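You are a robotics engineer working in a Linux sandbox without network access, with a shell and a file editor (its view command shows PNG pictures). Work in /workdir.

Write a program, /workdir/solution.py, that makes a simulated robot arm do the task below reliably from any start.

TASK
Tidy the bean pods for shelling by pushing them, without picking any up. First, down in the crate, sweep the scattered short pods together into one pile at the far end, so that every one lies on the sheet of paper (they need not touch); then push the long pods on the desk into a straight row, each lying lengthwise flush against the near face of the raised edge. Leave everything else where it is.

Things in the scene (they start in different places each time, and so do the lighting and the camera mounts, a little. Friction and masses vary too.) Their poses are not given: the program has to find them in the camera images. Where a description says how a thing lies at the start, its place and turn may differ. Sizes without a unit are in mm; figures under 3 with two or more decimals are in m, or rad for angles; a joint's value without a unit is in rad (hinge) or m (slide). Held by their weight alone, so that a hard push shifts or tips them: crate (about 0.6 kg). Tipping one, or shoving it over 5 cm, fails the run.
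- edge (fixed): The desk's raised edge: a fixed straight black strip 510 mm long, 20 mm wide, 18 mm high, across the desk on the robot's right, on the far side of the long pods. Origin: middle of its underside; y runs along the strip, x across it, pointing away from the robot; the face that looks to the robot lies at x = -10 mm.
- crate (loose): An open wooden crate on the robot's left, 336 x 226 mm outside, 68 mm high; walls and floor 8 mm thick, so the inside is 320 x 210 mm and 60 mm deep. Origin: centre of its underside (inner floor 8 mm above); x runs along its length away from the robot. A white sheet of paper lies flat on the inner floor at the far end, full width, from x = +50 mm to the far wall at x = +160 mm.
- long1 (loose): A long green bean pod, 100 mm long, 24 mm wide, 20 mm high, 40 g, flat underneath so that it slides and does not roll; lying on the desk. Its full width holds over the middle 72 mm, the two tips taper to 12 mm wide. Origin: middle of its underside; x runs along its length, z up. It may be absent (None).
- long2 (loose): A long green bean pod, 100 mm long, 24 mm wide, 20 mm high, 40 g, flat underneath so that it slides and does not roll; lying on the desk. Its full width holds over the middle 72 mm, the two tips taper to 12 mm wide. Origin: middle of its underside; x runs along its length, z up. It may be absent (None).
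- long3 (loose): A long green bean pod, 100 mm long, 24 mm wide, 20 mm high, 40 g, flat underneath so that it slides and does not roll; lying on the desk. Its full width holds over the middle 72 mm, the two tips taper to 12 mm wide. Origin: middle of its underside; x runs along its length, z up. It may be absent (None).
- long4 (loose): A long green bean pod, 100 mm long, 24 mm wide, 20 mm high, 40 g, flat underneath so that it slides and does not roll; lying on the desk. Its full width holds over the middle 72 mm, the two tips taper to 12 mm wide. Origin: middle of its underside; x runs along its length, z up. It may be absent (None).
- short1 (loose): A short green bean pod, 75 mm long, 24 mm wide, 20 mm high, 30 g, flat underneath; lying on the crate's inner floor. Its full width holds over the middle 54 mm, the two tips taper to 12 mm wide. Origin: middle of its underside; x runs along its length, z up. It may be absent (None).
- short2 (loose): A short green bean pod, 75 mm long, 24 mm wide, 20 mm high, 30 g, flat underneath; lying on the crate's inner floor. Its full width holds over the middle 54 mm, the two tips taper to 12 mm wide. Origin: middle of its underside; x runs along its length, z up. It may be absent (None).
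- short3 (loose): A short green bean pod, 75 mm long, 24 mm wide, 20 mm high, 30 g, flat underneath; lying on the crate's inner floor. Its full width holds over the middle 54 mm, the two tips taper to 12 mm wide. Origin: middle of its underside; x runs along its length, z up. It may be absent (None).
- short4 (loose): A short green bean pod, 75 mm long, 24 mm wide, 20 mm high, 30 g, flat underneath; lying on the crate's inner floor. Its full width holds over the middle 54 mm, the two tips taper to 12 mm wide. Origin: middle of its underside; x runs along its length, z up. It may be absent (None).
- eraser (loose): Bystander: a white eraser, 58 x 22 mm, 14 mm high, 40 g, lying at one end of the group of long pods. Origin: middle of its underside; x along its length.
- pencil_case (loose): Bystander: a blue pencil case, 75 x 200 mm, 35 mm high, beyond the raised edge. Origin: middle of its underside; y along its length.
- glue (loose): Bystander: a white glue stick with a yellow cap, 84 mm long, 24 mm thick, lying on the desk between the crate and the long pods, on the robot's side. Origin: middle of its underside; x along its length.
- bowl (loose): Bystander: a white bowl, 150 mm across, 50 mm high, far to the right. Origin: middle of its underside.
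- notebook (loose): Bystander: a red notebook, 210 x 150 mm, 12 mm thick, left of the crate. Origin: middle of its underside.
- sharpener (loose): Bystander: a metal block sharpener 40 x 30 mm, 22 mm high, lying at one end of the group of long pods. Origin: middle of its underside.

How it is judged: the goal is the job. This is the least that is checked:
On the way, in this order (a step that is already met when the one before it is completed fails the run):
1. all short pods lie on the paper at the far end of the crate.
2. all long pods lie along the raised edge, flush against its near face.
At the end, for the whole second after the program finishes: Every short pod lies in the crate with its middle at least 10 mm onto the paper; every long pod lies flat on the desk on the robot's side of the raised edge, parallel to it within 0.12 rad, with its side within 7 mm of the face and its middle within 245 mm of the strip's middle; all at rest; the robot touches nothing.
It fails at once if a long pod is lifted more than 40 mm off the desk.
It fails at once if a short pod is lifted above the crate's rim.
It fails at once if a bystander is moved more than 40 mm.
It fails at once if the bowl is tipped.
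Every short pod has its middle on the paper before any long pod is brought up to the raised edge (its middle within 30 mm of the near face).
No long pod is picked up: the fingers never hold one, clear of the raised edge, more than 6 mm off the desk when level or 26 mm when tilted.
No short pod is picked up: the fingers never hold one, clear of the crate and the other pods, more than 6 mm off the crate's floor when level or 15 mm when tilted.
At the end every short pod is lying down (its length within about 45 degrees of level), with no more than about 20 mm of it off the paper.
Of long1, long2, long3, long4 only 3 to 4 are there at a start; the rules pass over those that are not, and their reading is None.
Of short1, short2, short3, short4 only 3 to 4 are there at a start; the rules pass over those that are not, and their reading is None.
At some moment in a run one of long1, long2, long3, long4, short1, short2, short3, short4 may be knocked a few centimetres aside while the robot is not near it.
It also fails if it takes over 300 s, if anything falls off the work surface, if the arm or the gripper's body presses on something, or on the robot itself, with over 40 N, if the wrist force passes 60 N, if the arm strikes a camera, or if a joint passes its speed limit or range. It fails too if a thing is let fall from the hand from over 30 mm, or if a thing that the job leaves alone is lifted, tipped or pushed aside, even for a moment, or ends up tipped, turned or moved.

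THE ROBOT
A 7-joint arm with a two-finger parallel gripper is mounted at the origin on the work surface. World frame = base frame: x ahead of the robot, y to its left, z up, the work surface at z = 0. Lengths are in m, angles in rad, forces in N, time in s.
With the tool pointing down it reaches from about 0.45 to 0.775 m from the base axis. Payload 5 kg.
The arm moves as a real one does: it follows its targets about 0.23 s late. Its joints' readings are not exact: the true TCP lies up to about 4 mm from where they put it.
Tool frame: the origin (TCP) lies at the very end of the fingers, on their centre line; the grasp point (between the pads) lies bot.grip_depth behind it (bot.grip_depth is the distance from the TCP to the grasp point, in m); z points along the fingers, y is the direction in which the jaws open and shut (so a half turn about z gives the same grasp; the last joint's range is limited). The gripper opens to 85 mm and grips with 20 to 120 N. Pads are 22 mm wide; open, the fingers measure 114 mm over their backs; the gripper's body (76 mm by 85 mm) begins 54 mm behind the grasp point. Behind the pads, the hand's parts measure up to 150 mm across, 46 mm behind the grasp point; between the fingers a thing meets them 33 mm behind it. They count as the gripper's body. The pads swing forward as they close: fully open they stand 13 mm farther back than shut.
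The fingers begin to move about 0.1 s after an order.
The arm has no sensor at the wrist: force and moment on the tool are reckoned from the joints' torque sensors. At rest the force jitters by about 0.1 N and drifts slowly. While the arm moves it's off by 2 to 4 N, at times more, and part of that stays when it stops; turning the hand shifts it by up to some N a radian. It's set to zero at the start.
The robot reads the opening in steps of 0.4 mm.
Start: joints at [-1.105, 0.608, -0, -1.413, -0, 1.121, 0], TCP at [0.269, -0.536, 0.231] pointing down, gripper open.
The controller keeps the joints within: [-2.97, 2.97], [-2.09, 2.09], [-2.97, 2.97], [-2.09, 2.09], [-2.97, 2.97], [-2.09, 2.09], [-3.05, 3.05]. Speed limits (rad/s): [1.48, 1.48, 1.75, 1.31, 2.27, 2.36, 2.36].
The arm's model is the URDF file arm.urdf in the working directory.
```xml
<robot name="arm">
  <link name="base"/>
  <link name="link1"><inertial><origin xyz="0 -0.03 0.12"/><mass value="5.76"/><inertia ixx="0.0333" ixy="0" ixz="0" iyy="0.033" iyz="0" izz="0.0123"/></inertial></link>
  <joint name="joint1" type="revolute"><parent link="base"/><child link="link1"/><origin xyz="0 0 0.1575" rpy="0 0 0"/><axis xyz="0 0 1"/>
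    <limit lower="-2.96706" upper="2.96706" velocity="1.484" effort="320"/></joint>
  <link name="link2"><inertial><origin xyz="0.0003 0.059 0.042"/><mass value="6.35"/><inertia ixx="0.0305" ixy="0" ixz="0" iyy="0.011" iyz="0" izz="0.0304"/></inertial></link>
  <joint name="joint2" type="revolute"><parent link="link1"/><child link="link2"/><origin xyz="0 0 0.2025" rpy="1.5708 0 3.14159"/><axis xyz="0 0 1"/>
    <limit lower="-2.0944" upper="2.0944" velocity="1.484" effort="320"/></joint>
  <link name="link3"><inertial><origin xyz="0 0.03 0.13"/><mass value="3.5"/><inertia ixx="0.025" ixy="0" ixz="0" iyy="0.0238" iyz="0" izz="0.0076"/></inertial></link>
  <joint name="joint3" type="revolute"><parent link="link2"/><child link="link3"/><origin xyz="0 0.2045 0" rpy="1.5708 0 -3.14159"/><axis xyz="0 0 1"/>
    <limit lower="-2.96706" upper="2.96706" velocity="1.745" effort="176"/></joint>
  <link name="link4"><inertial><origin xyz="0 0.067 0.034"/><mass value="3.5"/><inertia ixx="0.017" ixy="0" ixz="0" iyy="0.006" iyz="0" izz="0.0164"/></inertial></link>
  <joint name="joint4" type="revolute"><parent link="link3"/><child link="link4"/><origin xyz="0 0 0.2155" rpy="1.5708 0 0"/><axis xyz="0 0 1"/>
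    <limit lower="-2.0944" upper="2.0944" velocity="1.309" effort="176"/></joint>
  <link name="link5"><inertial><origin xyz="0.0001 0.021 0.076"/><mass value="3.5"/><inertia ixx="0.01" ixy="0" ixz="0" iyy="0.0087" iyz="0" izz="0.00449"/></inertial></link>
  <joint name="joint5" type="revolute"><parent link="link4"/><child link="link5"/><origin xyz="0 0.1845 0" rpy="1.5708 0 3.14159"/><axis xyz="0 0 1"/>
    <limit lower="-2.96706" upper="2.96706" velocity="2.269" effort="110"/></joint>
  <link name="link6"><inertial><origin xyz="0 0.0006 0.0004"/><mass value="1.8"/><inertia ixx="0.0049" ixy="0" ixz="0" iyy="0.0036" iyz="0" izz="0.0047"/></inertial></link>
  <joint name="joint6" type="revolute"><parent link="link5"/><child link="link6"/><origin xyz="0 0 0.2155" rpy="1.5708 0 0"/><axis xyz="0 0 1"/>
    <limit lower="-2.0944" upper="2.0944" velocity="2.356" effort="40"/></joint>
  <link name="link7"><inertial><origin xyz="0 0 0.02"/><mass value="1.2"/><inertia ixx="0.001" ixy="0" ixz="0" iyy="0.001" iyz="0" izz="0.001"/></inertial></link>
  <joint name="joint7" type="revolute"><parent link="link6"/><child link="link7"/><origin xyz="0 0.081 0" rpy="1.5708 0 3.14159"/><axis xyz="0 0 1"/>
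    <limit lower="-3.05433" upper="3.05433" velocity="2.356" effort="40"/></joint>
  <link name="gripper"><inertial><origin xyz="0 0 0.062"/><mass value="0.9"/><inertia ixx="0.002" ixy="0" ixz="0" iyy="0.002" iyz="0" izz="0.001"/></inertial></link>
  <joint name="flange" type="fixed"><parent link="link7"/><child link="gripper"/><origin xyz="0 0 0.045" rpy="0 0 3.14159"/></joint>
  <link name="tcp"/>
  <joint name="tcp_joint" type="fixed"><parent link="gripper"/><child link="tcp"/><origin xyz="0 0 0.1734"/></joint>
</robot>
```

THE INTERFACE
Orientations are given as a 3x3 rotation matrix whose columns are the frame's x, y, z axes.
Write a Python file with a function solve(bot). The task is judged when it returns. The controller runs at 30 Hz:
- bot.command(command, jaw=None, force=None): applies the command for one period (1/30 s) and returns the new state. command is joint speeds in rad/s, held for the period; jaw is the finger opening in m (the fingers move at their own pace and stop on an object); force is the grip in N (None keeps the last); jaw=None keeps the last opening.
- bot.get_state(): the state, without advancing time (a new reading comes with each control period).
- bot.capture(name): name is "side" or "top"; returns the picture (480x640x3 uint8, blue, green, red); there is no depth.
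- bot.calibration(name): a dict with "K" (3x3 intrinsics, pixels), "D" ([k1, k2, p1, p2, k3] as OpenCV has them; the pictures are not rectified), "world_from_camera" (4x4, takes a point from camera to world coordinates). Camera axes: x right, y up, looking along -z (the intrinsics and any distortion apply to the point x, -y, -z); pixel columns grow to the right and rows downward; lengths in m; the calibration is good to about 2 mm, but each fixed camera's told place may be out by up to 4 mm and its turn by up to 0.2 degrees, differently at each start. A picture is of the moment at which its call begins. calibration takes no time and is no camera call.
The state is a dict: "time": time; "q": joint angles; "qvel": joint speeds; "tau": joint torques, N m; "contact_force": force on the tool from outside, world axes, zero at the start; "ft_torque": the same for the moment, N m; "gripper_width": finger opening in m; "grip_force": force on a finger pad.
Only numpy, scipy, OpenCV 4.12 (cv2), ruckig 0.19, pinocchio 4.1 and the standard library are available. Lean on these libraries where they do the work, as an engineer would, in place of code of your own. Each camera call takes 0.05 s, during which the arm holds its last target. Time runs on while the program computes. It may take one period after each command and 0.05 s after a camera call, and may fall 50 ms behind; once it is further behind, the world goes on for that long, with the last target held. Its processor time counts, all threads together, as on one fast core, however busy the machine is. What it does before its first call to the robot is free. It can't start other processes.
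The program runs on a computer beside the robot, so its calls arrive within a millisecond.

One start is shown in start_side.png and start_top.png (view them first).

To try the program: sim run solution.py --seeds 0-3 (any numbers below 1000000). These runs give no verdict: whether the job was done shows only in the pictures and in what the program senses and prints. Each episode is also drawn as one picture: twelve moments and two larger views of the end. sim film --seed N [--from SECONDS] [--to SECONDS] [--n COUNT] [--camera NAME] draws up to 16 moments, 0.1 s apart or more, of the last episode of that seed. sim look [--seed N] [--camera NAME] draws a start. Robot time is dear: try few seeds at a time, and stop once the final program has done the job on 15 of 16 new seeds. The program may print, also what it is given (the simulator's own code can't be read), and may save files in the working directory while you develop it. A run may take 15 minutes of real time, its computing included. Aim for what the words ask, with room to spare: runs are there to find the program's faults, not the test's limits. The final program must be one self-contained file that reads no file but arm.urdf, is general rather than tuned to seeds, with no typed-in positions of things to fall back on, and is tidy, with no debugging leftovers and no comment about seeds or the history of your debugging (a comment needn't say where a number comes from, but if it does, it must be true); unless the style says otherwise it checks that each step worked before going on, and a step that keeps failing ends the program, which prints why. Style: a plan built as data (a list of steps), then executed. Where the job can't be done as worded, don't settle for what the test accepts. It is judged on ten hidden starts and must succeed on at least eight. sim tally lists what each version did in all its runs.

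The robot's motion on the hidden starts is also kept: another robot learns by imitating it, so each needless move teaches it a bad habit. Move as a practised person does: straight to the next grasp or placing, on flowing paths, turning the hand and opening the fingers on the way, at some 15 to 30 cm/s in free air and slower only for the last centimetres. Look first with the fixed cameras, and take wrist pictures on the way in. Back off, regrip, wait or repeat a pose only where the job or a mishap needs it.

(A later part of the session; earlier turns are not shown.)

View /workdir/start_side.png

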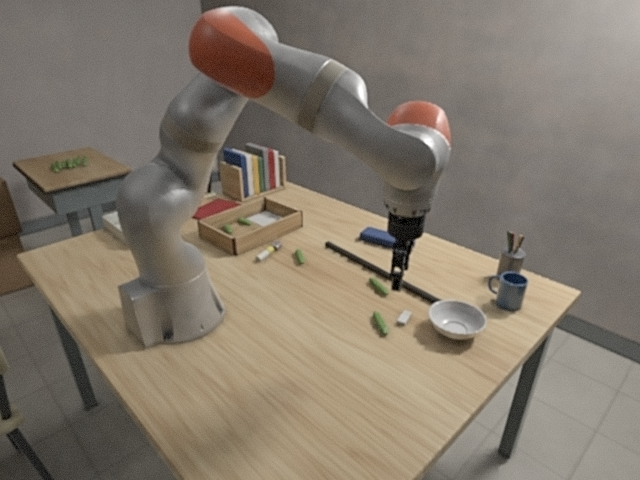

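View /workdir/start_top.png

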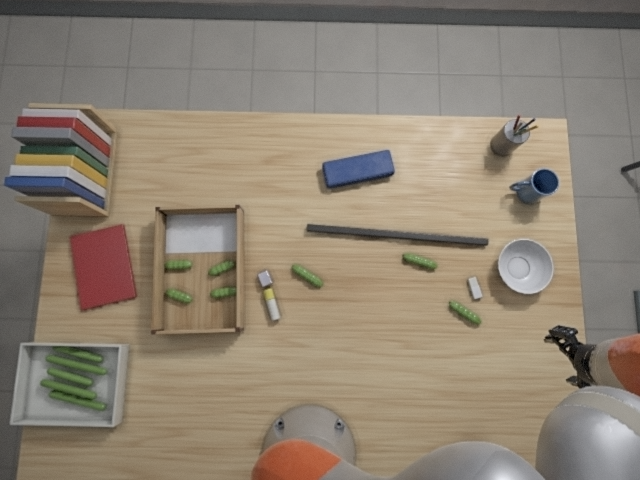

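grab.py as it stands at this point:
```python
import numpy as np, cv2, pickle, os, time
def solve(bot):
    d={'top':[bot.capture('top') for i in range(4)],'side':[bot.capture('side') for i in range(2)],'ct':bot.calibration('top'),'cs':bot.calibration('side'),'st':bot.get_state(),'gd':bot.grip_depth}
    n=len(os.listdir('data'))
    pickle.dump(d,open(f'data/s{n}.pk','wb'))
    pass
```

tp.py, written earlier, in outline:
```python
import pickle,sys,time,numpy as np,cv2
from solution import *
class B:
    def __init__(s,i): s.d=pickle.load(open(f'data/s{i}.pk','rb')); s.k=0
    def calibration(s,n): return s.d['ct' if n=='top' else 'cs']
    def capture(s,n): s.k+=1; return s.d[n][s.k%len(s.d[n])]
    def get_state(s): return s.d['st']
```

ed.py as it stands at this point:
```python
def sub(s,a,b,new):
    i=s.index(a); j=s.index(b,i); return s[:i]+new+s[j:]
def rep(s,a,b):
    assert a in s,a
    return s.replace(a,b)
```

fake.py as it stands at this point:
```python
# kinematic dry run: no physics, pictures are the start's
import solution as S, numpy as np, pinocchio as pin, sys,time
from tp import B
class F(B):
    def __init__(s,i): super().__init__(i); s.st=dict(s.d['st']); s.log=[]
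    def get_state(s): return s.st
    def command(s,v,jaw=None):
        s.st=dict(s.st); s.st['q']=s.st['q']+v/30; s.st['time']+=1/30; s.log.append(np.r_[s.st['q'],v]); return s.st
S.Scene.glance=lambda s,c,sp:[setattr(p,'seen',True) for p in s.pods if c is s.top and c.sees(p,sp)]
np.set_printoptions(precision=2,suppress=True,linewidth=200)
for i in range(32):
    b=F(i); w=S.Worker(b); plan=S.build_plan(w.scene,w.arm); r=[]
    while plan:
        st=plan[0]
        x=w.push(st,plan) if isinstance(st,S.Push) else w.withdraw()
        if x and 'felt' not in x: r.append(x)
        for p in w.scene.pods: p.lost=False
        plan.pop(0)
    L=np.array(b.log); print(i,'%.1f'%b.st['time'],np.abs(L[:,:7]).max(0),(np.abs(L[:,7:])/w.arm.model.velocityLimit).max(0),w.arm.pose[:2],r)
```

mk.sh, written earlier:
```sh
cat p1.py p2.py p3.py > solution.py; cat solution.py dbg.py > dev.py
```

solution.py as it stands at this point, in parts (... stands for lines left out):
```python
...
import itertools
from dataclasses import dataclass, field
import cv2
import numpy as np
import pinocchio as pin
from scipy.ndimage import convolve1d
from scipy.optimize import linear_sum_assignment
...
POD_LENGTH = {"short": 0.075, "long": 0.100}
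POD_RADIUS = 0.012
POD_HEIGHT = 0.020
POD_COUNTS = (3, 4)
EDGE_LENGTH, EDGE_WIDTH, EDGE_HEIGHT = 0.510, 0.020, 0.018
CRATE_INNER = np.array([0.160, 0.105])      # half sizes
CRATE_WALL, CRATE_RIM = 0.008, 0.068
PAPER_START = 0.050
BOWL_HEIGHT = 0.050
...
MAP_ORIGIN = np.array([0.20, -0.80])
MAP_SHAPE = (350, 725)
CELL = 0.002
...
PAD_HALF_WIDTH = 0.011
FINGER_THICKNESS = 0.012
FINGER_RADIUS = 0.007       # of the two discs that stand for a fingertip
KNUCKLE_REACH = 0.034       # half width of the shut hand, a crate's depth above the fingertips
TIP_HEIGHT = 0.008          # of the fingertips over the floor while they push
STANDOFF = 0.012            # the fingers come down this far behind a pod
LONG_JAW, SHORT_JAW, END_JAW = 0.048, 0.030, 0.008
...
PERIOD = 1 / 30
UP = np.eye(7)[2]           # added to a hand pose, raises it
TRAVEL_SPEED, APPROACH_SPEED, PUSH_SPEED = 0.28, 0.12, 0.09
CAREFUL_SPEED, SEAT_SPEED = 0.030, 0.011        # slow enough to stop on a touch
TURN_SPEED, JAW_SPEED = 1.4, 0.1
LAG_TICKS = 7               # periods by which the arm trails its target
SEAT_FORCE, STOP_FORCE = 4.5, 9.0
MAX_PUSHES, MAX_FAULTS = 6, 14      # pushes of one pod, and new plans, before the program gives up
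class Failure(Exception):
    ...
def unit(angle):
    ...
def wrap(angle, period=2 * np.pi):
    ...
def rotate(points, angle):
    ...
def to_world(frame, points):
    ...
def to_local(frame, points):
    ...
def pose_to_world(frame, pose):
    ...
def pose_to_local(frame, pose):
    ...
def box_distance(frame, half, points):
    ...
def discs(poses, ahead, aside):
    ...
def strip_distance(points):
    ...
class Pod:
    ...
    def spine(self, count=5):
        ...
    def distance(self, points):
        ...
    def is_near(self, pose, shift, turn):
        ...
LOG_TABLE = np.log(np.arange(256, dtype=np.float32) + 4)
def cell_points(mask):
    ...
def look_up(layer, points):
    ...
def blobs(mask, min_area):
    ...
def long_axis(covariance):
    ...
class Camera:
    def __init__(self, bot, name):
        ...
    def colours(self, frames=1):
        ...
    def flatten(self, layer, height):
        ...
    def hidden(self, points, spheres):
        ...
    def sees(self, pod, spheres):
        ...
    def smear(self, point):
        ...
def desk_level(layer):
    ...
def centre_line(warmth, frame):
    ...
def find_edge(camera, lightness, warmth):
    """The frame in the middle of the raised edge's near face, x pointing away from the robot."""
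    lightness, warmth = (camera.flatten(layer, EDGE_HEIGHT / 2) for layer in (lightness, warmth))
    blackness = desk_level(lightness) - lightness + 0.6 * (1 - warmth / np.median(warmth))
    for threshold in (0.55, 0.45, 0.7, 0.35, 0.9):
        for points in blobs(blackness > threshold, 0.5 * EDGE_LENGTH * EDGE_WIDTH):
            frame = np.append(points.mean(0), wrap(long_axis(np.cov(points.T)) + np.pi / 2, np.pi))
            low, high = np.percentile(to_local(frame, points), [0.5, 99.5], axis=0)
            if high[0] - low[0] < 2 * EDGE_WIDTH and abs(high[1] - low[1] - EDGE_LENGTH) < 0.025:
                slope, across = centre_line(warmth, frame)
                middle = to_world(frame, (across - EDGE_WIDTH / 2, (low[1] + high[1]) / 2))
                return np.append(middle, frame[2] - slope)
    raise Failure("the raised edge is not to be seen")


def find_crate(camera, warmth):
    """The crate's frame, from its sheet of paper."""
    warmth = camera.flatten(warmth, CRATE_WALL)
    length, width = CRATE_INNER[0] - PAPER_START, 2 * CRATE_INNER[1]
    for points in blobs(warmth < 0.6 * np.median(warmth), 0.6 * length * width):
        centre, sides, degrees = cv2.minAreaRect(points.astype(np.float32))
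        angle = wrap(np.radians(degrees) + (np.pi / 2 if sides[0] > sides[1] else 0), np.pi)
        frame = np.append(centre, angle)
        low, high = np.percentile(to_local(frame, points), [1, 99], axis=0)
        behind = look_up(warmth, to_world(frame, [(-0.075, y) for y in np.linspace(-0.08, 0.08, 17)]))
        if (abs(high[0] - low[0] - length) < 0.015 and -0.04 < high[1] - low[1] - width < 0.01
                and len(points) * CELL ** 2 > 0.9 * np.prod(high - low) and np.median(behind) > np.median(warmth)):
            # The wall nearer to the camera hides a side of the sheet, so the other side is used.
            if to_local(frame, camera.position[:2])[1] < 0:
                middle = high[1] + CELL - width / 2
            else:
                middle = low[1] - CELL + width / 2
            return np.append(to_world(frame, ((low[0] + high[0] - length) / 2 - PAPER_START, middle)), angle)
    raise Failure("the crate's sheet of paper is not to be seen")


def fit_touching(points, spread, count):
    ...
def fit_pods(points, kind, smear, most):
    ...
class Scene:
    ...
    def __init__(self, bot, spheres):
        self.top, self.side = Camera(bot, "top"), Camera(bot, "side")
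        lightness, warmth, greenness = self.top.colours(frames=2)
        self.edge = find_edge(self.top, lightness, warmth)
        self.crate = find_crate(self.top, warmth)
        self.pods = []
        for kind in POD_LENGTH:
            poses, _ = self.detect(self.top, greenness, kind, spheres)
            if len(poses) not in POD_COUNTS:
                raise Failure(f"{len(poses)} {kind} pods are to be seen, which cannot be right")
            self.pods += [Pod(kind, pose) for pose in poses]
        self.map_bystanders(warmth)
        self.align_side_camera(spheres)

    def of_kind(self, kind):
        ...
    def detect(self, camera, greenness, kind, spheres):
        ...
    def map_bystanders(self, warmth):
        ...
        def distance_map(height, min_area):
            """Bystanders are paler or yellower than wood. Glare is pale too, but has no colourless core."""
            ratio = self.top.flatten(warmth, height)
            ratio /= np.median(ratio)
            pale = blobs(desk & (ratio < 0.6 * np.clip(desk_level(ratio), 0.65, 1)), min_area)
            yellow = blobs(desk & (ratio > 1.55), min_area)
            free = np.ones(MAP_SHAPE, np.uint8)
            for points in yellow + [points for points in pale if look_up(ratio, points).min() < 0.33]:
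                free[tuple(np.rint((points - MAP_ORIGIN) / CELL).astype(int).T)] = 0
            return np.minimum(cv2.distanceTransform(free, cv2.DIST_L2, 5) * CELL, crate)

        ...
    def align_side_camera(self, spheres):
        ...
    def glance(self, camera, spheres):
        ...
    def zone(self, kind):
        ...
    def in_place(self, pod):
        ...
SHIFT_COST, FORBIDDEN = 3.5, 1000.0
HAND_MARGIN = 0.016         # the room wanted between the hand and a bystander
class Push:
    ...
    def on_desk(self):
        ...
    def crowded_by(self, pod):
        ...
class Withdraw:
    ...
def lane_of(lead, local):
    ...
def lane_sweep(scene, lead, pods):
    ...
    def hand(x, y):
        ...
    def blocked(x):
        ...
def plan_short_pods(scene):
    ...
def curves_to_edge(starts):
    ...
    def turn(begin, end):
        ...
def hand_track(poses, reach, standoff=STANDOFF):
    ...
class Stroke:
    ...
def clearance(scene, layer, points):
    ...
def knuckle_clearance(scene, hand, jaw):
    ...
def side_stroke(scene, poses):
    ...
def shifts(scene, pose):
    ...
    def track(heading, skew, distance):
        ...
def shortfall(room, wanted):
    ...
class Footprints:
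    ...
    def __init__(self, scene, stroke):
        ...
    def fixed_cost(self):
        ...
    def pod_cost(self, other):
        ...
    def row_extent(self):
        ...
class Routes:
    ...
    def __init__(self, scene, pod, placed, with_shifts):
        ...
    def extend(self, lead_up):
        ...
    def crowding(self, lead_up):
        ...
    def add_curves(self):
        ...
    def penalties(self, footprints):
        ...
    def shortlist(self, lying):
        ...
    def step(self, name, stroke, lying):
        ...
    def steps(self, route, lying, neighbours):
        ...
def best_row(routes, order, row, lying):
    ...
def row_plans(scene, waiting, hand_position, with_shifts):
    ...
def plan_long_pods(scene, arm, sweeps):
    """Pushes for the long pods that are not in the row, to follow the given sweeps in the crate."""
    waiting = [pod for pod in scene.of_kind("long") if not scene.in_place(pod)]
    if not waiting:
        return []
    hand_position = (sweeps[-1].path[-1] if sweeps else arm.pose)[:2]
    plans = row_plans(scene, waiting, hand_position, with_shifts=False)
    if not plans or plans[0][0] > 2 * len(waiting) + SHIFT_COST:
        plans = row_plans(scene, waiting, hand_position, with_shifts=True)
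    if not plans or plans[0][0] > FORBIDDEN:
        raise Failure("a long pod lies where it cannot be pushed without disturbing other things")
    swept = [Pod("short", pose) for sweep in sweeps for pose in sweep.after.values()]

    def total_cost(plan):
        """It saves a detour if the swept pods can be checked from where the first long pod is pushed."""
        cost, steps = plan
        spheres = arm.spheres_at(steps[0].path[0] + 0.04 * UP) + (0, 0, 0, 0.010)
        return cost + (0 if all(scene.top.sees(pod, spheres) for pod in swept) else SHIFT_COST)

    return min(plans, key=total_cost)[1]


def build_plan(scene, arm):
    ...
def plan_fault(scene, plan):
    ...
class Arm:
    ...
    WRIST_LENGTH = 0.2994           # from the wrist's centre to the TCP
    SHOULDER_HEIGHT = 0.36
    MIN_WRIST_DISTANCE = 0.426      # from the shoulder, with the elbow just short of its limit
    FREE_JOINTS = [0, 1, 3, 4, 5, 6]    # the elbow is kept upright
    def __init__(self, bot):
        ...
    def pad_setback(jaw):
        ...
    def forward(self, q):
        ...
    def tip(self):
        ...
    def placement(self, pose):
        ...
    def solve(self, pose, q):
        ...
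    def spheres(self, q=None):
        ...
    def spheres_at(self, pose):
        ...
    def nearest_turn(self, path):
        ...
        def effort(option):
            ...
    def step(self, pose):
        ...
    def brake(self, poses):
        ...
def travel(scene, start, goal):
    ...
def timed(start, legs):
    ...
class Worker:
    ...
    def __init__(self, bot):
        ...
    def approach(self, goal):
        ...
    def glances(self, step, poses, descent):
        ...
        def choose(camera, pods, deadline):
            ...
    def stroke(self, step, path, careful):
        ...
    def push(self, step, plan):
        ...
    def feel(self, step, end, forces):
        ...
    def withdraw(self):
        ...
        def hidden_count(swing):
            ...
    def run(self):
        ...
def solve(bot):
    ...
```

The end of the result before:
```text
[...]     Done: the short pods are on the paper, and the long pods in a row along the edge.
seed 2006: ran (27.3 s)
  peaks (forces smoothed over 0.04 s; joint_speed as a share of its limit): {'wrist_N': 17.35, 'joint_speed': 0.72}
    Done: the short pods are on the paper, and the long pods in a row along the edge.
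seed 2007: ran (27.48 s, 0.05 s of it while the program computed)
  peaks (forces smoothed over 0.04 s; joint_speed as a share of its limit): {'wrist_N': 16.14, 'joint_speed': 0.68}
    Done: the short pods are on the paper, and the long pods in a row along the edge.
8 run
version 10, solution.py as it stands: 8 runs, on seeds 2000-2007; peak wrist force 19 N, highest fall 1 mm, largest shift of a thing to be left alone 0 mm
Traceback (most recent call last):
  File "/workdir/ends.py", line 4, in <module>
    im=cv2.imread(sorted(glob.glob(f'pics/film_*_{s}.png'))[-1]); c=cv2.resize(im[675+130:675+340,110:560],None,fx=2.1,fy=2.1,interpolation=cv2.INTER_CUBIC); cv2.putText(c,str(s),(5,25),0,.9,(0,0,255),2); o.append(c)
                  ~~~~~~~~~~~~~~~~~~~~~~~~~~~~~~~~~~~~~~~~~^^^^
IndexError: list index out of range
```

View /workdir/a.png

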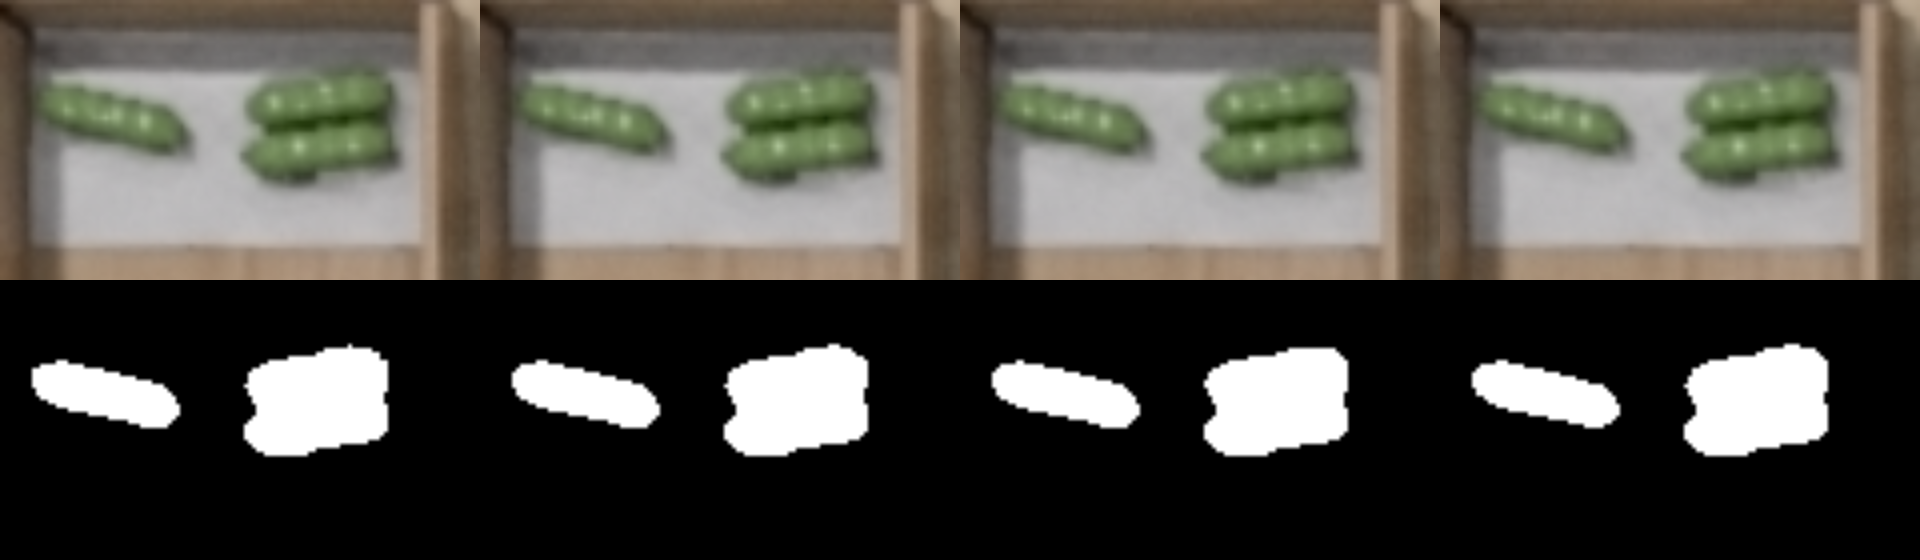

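```bash
cd /workdir; sed -i 's/range(4)/range(2)/; s/for i in range(2)\],.ct/for i in range(1)],'"'"'ct/' grab.py; sim run grab.py --seeds 2003 >/dev/null; for s in $(seq 3000 3047); do sim run grab.py --seeds $s >/dev/null; done; cat > t10.py <<'E'
import numpy as np,cv2,os,solution as S
from tp import B
sp=np.array([[0,0,.36,.1]]); o=[]
for i in range(len(os.listdir('data'))):
    b=B(i); c=S.Camera(b,'top'); l,w,g=c.colours(2); wf=c.flatten(w,.008); md=np.median(wf)
    try:
        s=S.Scene(b,sp); pl=S.build_plan(s,S.Arm(b))
        G=lambda xs:S.look_up(wf,S.to_world(s.crate,[(x,y) for x in xs for y in np.linspace(-.07,.09,17)]))/md
        print(i,'paper %.2f..%.2f floor %.2f'%(*np.percentile(G(np.linspace(.06,.15,9)),[5,95]),np.median(G([-.12,-.1,-.03]))),len(pl),end=' | ')
    except S.Failure as e:
        print('\n',i,e); f=lambda x:x[::-1,::-1][30:330,:]
        o.append(np.hstack([f(c.flatten(b.capture('top'),.008)),f(np.dstack([np.clip(wf/md*128,0,255).astype('u1')]*3))]))
if o: cv2.imwrite('a.png',np.vstack(o))
E
python t10.py
```

View /workdir/a.png

```text
0 paper -0.03..0.12 floor 1.17 7 | 1 paper 0.01..0.15 floor 1.30 6 | 2 paper -0.01..0.15 floor 1.19 6 | 3 paper -0.04..0.17 floor 1.40 9 | 4 paper -0.03..0.11 floor 1.27 6 | 5 paper 0.07..0.21 floor 1.07 6 | 6 paper 0.16..0.31 floor 1.20 7 | 7 paper -0.07..0.07 floor 1.22 7 | 8 paper 0.05..0.24 floor 1.33 8 | 9 paper 0.00..0.13 floor 1.30 7 | 10 paper 0.18..0.31 floor 1.33 9 | 11 paper 0.16..0.34 floor 1.43 7 | 12 paper 0.02..0.14 floor 1.44 8 | 13 paper 0.05..0.21 floor 1.18 7 | 14 paper -0.09..0.13 floor 1.34 8 | 15 paper -0.00..0.17 floor 1.34 6 | 16 paper 0.03..0.15 floor 1.42 6 | 17 paper 0.00..0.18 floor 1.26 7 | 18 paper 0.03..0.15 floor 1.14 6 | 19 paper 0.06..0.21 floor 1.32 8 | 20 paper -0.06..0.10 floor 1.50 7 | 21 paper 0.08..0.36 floor 1.32 6 | 22 paper -0.05..0.11 floor 1.18 8 | 23 paper 0.05..0.20 floor 1.38 9 | 24 paper 0.06..0.22 floor 1.16 7 | 25 paper 0.15..0.42 floor 1.38 6 |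 26 paper -0.00..0.12 floor 1.26 7 | 27 paper -0.05..0.10 floor 1.33 6 | 28 paper 0.03..0.21 floor 1.19 6 | 29 paper 0.07..0.24 floor 1.25 6 | 30 paper -0.00..0.12 floor 1.28 7 | 31 paper -0.02..0.10 floor 1.31 7 | 
 32 the crate's sheet of paper is not to be seen
33 paper -0.04..0.19 floor 1.18 7 | 34 paper 0.09..0.22 floor 1.14 8 | 35 paper 0.14..0.29 floor 1.26 7 | 36 paper -0.11..0.01 floor 1.07 9 | 37 paper 0.19..0.29 floor 1.09 8 | 38 paper -0.01..0.28 floor 1.36 6 | 39 paper 0.05..0.27 floor 1.33 7 | 40 paper 0.07..0.18 floor 1.40 6 | 41 paper 0.09..0.25 floor 1.50 8 | 42 paper -0.13..0.04 floor 1.30 9 | 43 paper 0.05..0.21 floor 1.34 7 | 44 paper -0.01..0.10 floor 1.20 6 | 45 paper -0.05..0.12 floor 1.28 6 | 46 paper -0.03..0.18 floor 1.53 7 | 47 paper -0.01..0.13 floor 1.32 8 | 48 paper -0.01..0.10 floor 1.19 6 | 49 paper -0.01..0.17 floor 1.22 7 | 
 50 the crate's sheet of paper is not to be seen

 51 the crate's sheet of paper is not to be seen
52 paper -0.00..0.20 floor 1.33 6 | 53 paper 0.02..0.21 floor 1.13 6 | 54 paper 0.06..0.20 floor 1.13 6 | 55 paper -0.06..0.09 floor 1.23 8 | 56 paper 0.11..0.27 floor 1.26 6 | 57 paper 0.15..0.32 floor 1.36 6 | 58 paper 0.10..0.30 floor 1.19 8 | 59 paper 0.06..0.22 floor 1.21 7 | 60 paper 0.07..0.21 floor 1.24 8 | 61 paper 0.09..0.34 floor 1.25 8 | 62 paper -0.08..0.07 floor 1.12 7 | 63 paper 0.16..0.37 floor 1.24 7 | 64 paper 0.13..0.30 floor 1.40 8 | 65 paper 0.08..0.25 floor 1.22 8 | 66 paper -0.08..0.03 floor 1.23 8 | 67 paper -0.05..0.07 floor 1.20 6 | 68 paper -0.02..0.15 floor 1.36 8 | 69 paper 0.08..0.25 floor 1.29 6 | 70 paper 0.01..0.20 floor 1.08 8 | 71 paper 0.08..0.23 floor 1.31 7 | 72 paper -0.01..0.22 floor 1.17 6 | 73 paper -0.10..0.07 floor 1.43 6 | 74 paper 0.03..0.16 floor 1.22 6 | 75 paper 0.07..0.19 floor 1.19 7 | 
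 76 the crate's sheet of paper is not to be seen
77 paper -0.01..0.09 floor 1.25 6 | 78 paper 0.10..0.24 floor 1.31 7 | 79 paper -0.09..0.02 floor 1.25 7 | 80 paper 0.02..0.17 floor 1.25 8 |
```

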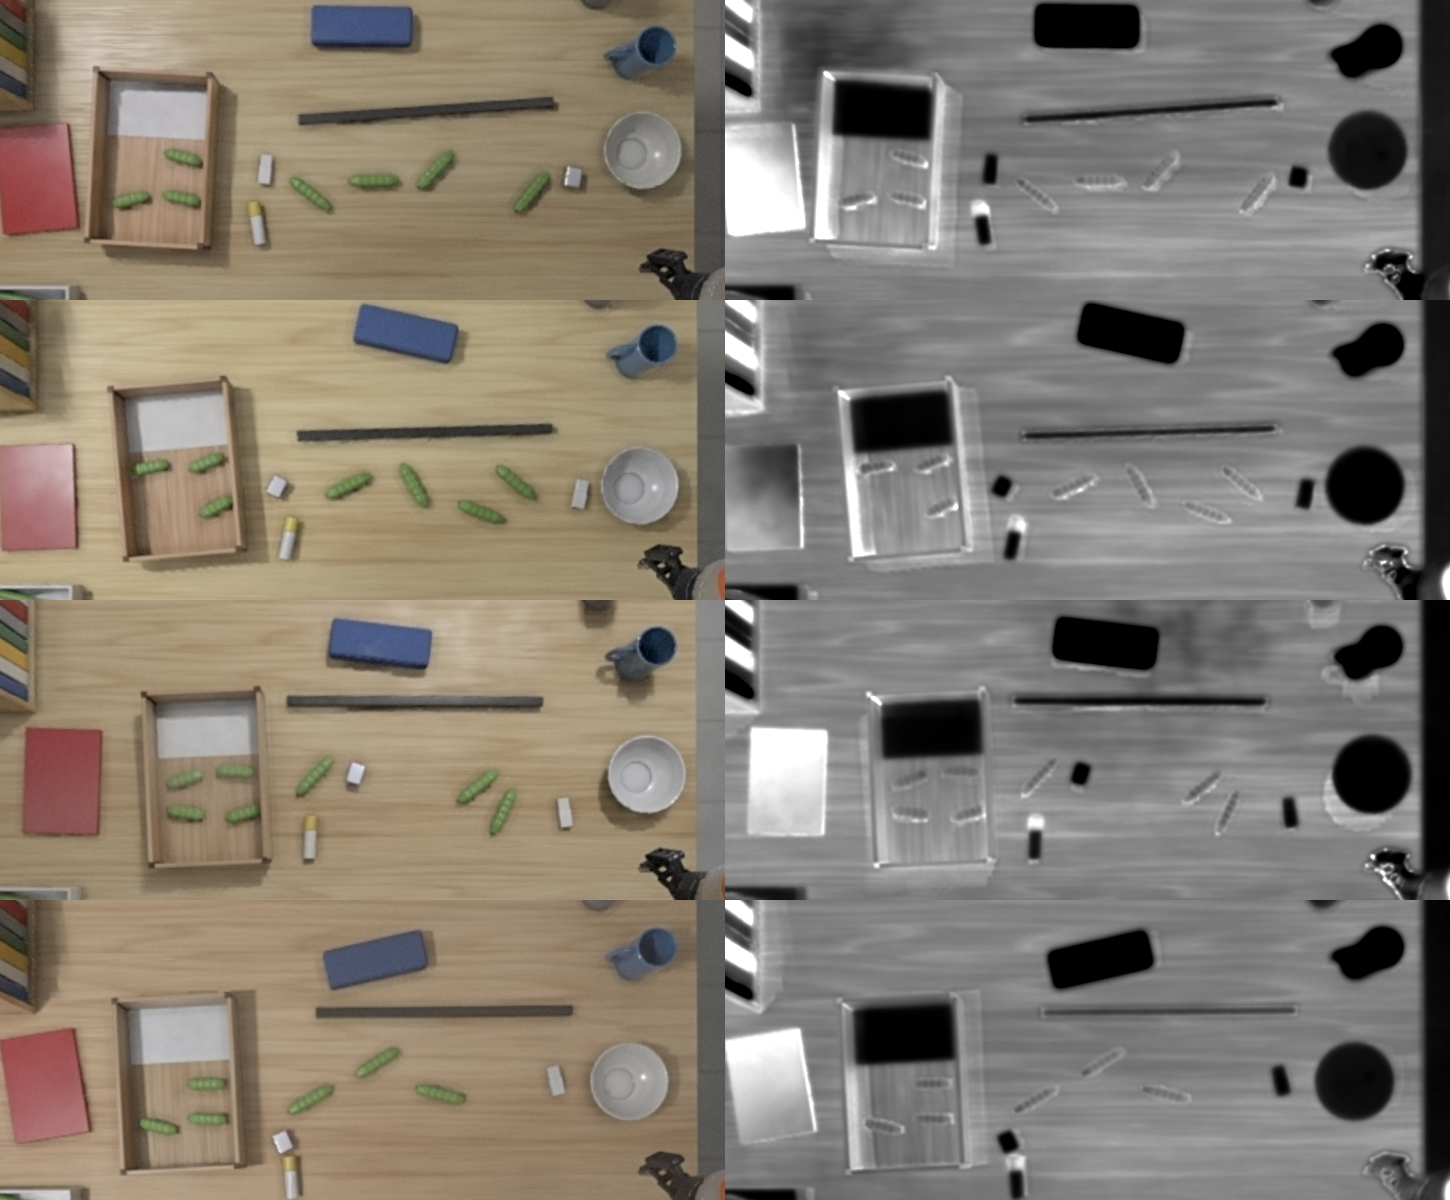

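```bash
cd /workdir; python - <<'E'
from ed import *
s=open('p1.py').read()
s=sub(s,"    for points in blobs(warmth < 0.6","            # The wall nearer",'''    pale = warmth < 0.6 * np.median(warmth)
    for points in blobs(pale, 0.6 * length * width):
        centre, sides, degrees = cv2.minAreaRect(points.astype(np.float32))
        angle = wrap(np.radians(degrees) + (np.pi / 2 if sides[0] > sides[1] else 0), np.pi)
        frame = np.append(centre, angle)
        low, high = np.percentile(to_local(frame, points), [1, 99], axis=0)
        sheet_sized = abs(high[0] - low[0] - length) < 0.018 and -0.045 < high[1] - low[1] - width < 0.012
        oblong = len(points) * CELL ** 2 > 0.88 * np.prod(high - low)
        # The crate lies on the robot's left; the pencil case, which is as pale and much the same size, does not.
        if sheet_sized and oblong and abs(angle) < np.pi / 4 and to_local(edge, frame[:2])[1] > EDGE_LENGTH / 2:
''')
s=rep(s,"def find_crate(camera, warmth):","def find_crate(camera, warmth, edge):")
s=rep(s,"find_crate(self.top, warmth)","find_crate(self.top, warmth, self.edge)")
s=rep(s,"# The crate lies on the robot's left; the pencil case, which is as pale and much the same size, does not.","# The crate stands left of the raised edge; this tells the sheet from the pencil case.")
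open('p1.py','w').write(s)
E
sh mk.sh; cat > t11.py <<'E'
import numpy as np,cv2,os,solution as S
from tp import B
src=open('solution.py').read()
src=src.replace("        oblong =","        if sheet_sized: D['paper'].append((*((high-low)*1e3),len(points)*CELL**2/np.prod(high-low),to_local(edge,frame[:2])[1]))\n        oblong =")
src=src.replace("                slope, across =","                D['edge'].append((threshold,*((high-low)*1e3)))\n                slope, across =")
src=src.replace("                middle = to_world(frame, (across","                D['ref'].append((slope*1e3,across*1e3))\n                middle = to_world(frame, (across")
src=src.replace("            free = np.ones(MAP","            D['core']+=[(look_up(ratio,p).min(),len(p)*4) for p in pale if p[:,0].mean()>.3 and -.72<p[:,1].mean()<.3]\n            free = np.ones(MAP")
src=src.replace("    swept = [Pod","    D['cost'].append((plans[0][0],))\n    swept = [Pod")
D={k:[] for k in ('paper','edge','ref','core','cost')}; exec(src)
sp=np.array([[0,0,.36,.1]]); o=[]; np.set_printoptions(precision=2,suppress=True)
for i in range(len(os.listdir('data'))):
    b=B(i); s=Scene(b,sp); pl=build_plan(s,Arm(b))
    if i>=32:
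        im=s.top.flatten(b.capture('top'),.01); im[s.bystander_distance<=0]//=2
        im[(s.bystander_distance>0)&(s.bystander_distance<.003)]=(0,0,255)
        for st in pl[2:-1]: cv2.polylines(im,[np.int32((st.path[:,:2]-MAP_ORIGIN)/CELL)[:,::-1]],False,(255,0,0))
        o.append(im[::-1,::-1][85:305,170:660])
for k,v in D.items(): print(k,len(v),'\n',np.percentile(v,[0,2,50,98,100],axis=0).T)
print(sorted(D['core'])[-8:])
cv2.imwrite('a.png',np.vstack([np.hstack(o[4*i:4*i+4]) for i in range(9)]))
E
python t11.py; sed -i 's/range(32)/range(32,81)/' fake.py; python fake.py | awk '{print $NF}' | sort | uniq -c
```

View /workdir/a.png

```text
paper 82 
 [[ 99.88 103.08 108.13 115.8  127.2 ]
 [182.   184.66 191.67 197.05 200.  ]
 [  0.84   1.03   1.04   1.05   1.05]
 [  0.4    0.4    0.48   0.56   0.72]]
edge 81 
 [[  0.55   0.55   0.55   0.55   0.55]
 [ 18.68  19.89  23.36  30.18  30.68]
 [494.3  495.89 502.69 506.02 506.22]]
ref 81 
 [[-7.7  -6.96 -0.6   3.51  5.7 ]
 [-1.28 -1.04  0.6   3.95  4.54]]
core 423 
 [[   -0.9     -0.36    -0.04     0.12     0.33]
 [  244.     748.64  1492.   43465.12 58700.  ]]
cost 81 
 [[ 5.21  6.33 11.87 31.3  41.58]]
[(np.float32(0.1189052), 1204), (np.float32(0.13981622), 1056), (np.float32(0.1490968), 1120), (np.float32(0.17212136), 1104), (np.float32(0.21674632), 1692), (np.float32(0.26883927), 360), (np.float32(0.32141024), 428), (np.float32(0.32822546), 376)]
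     49 []
```

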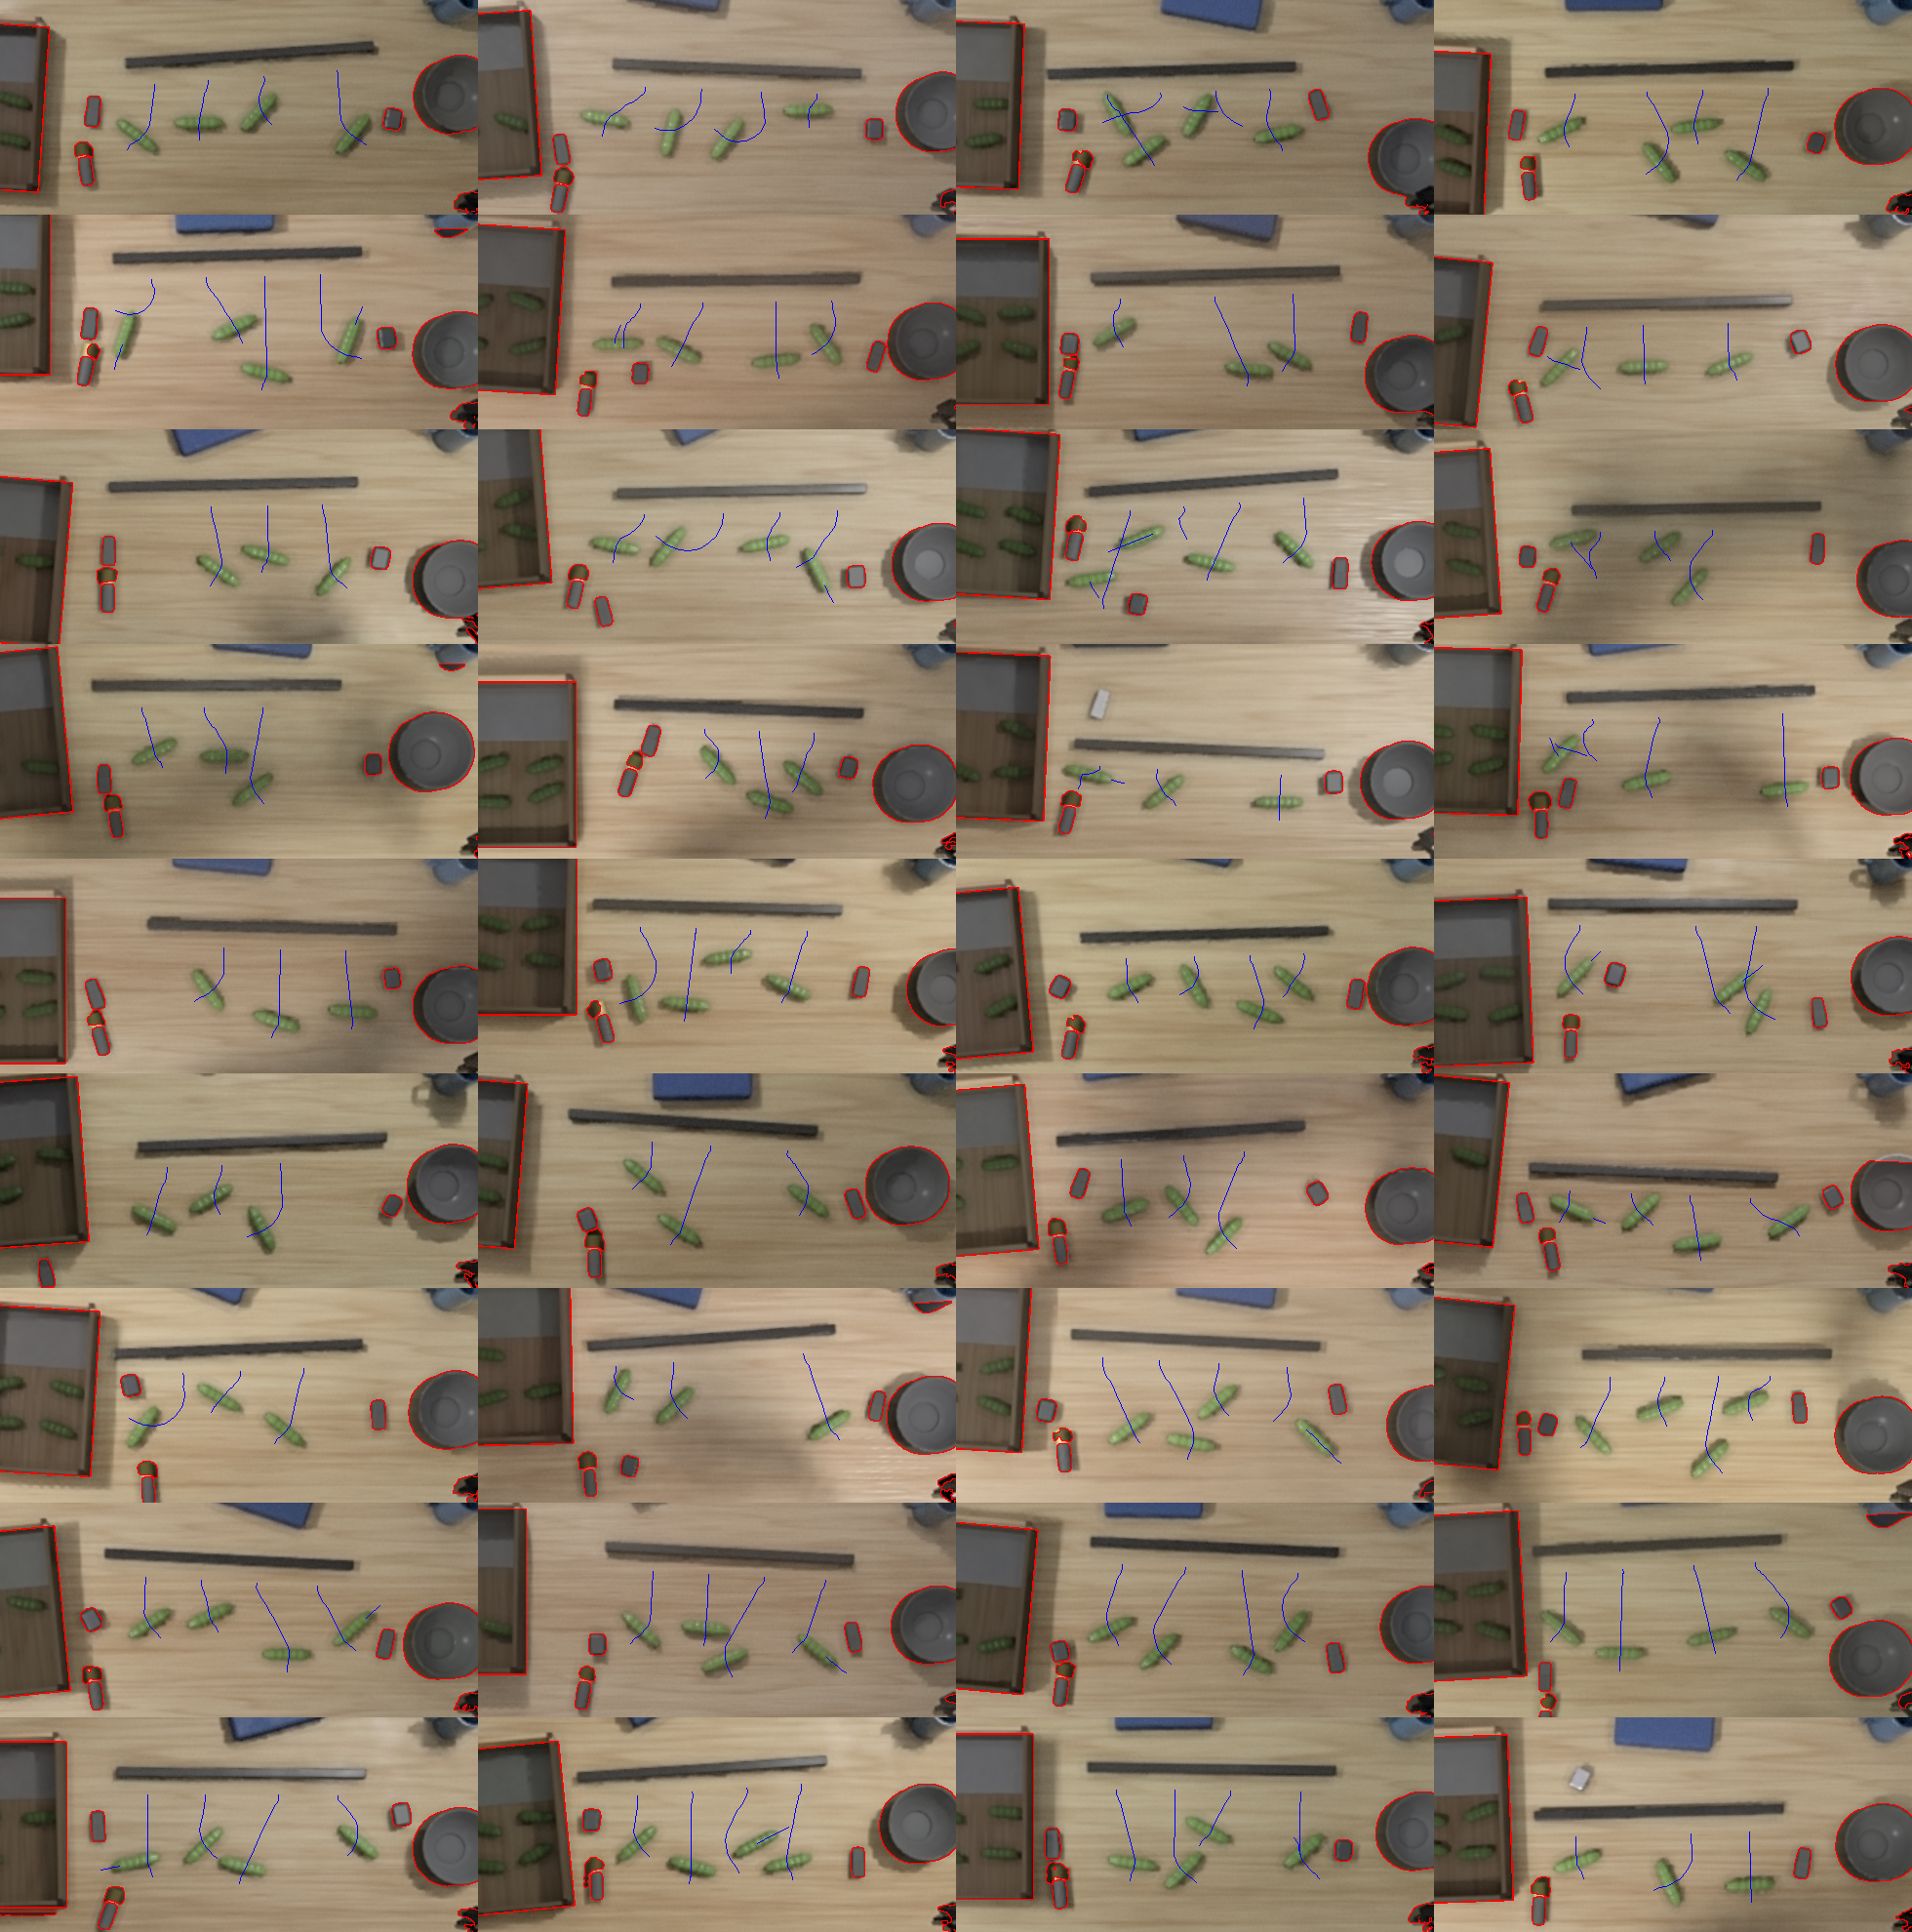

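```bash
cd /workdir; python - <<'E'
from ed import *
s=open('p1.py').read()
s=rep(s,"    for points in blobs(pale, 0.6 * length * width):","    for points in sorted(blobs(pale, 0.6 * length * width), key=lambda points: points[:, 1].mean()):")
s=rep(s,"> 0.88 * np.prod","> 0.95 * np.prod")
s=rep(s,"# The crate stands left of the raised edge; this tells the sheet from the pencil case.","# The sheet is the first such patch to the left of the raised edge.")
open('p1.py','w').write(s)
E
sh mk.sh; sed -i "s/^print(sorted(D\['core'\]).*/print(sorted([(round(c[0]),3000+i-33) for i,c in enumerate(D['cost']) if i>32])[-6:])/" t11.py; python t11.py | tail -1 | tee top.txt; for s in $(grep -o '30[0-9][0-9]' top.txt | tail -3); do sim run dev.py --seeds $s > h$s.txt & done; wait; cat h30*.txt | grep -v "vis [01]*$"; sim tally | tail -2
```

```text
[(18, 3018), (22, 3003), (22, 3047), (23, 3014), (25, 3009), (42, 3013)]
seed 3009: ran (38.09 s, 0.64 s of it while the program computed)
  peaks (forces smoothed over 0.04 s; joint_speed as a share of its limit): {'wrist_N': 15.77, 'joint_speed': 0.74}
  printed:
      0.0 s: sweep 2 short pod(s) onto the paper
      7.2 s: sweep 2 short pod(s) onto the paper
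     11.3 s: shift a long pod
               glance top vis 11110110 s*:(-7,4,0) s*:(-7,4,-11) s*:(-9,-2,1) s*:(-8,6,-11)
     14.4 s: push a long pod to the edge
             edge_error 3.5
     18.5 s: shift a long pod
     21.5 s: push a long pod to the edge
               glance top vis 11110111 l*:(2,4,1)
             edge_error 4.3
     27.2 s: push a long pod to the edge
             edge_error 2.7
     31.4 s: push a long pod to the edge
               glance top vis 11111001 l*:(1,6,0)
             edge_error 1.8
     35.2 s: withdraw and check
               glance top vis 11111111 s*:(0,-0,1) s*:(-0,-0,-0) s*:(0,-0,1) s*:(0,-0,-0) l*:(1,-0,0) l*:(1,1,1) l*:(2,0,-1) l*:(1,-0,-0)
    Done: the short pods are on the paper, and the long pods in a row along the edge.
    END t=36.7 long (-1.3,182,0.6) (-1.4,-49,0.5) (-1.6,-180,-0.8) (-1.6,69,0.5) short (99,-39,1) (99,46,-11) (122,-46,2) (122,49,-11)
    log 330295
seed 3009 drawn, picture: /workdir/pics/film_120_3009.png
1 run
seed 3013: ran (27.87 s, 0.51 s of it while the program computed)
  peaks (forces smoothed over 0.04 s; joint_speed as a share of its limit): {'wrist_N': 15.26, 'joint_speed': 0.75}
  printed:
      0.0 s: sweep 1 short pod(s) onto the paper
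      7.3 s: sweep 2 short pod(s) onto the paper
     11.5 s: shift a long pod
               glance top vis 111100 s*:(0,6,-5) s*:(1,0,3) s*:(-0,-1,2)
     13.9 s: push a long pod to the edge
             edge_error -2.5
     18.7 s: push a long pod to the edge
             edge_error -3.2
     21.8 s: push a long pod to the edge
               glance top vis 111011 l*:(1,2,0) l*:(1,3,-0)
             edge_error -4.6
     25.4 s: withdraw and check
               glance top vis 111111 s*:(0,0,0) s*:(-0,2,-1) s*:(0,-1,-1) l*:(1,0,0) l*:(-0,0,-1) l*:(0,0,1)
    Done: the short pods are on the paper, and the long pods in a row along the edge.
    END t=26.5 long (-0.5,-168,0.4) (-1.0,88,-0.3) (-1.2,207,0.2) short (120,49,-5) (107,-42,2) (130,-45,2)
    log 315739
seed 3013 drawn, picture: /workdir/pics/film_121_3013.png
1 run
seed 3014: ran (34.7 s, 0.33 s of it while the program computed)
  peaks (forces smoothed over 0.04 s; joint_speed as a share of its limit): {'wrist_N': 16.1, 'joint_speed': 0.72}
  printed:
      0.0 s: sweep 2 short pod(s) onto the paper
      7.0 s: sweep 2 short pod(s) onto the paper
     11.1 s: push a long pod to the edge
               glance top vis 1111101 s*:(-5,-2,5) s*:(-6,-1,-10) s*:(-6,-2,6) s*:(-7,2,-10)
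             edge_error 2.4
     16.9 s: shift a long pod
     19.6 s: shift a long pod
     22.0 s: push a long pod to the edge
             edge_error 2.8
     26.5 s: push a long pod to the edge
               glance top vis 1111011 l*:(2,1,-0) l*:(1,9,1)
             edge_error 1.9
     31.9 s: withdraw and check
               glance top vis 1111111 s*:(-0,-1,-1) s*:(0,0,0) s*:(-0,1,-1) s*:(-0,-0,0) l*:(2,0,-1) l*:(-1,0,0) l*:(-0,-0,-0)
    Done: the short pods are on the paper, and the long pods in a row along the edge.
    END t=33.4 long (-1.6,-187,-0.8) (-1.2,68,0.0) (-0.9,211,0.4) short (101,-47,4) (100,42,-10) (124,-45,4) (123,45,-9)
    log 343426
seed 3014 drawn, picture: /workdir/pics/film_119_3014.png
1 run
version 12, dev.py: 3 runs, on seeds 3009,3013-3014; peak wrist force 16 N, highest fall 0 mm, largest shift of a thing to be left alone 0 mm
The program as it stands hasn't run.
```

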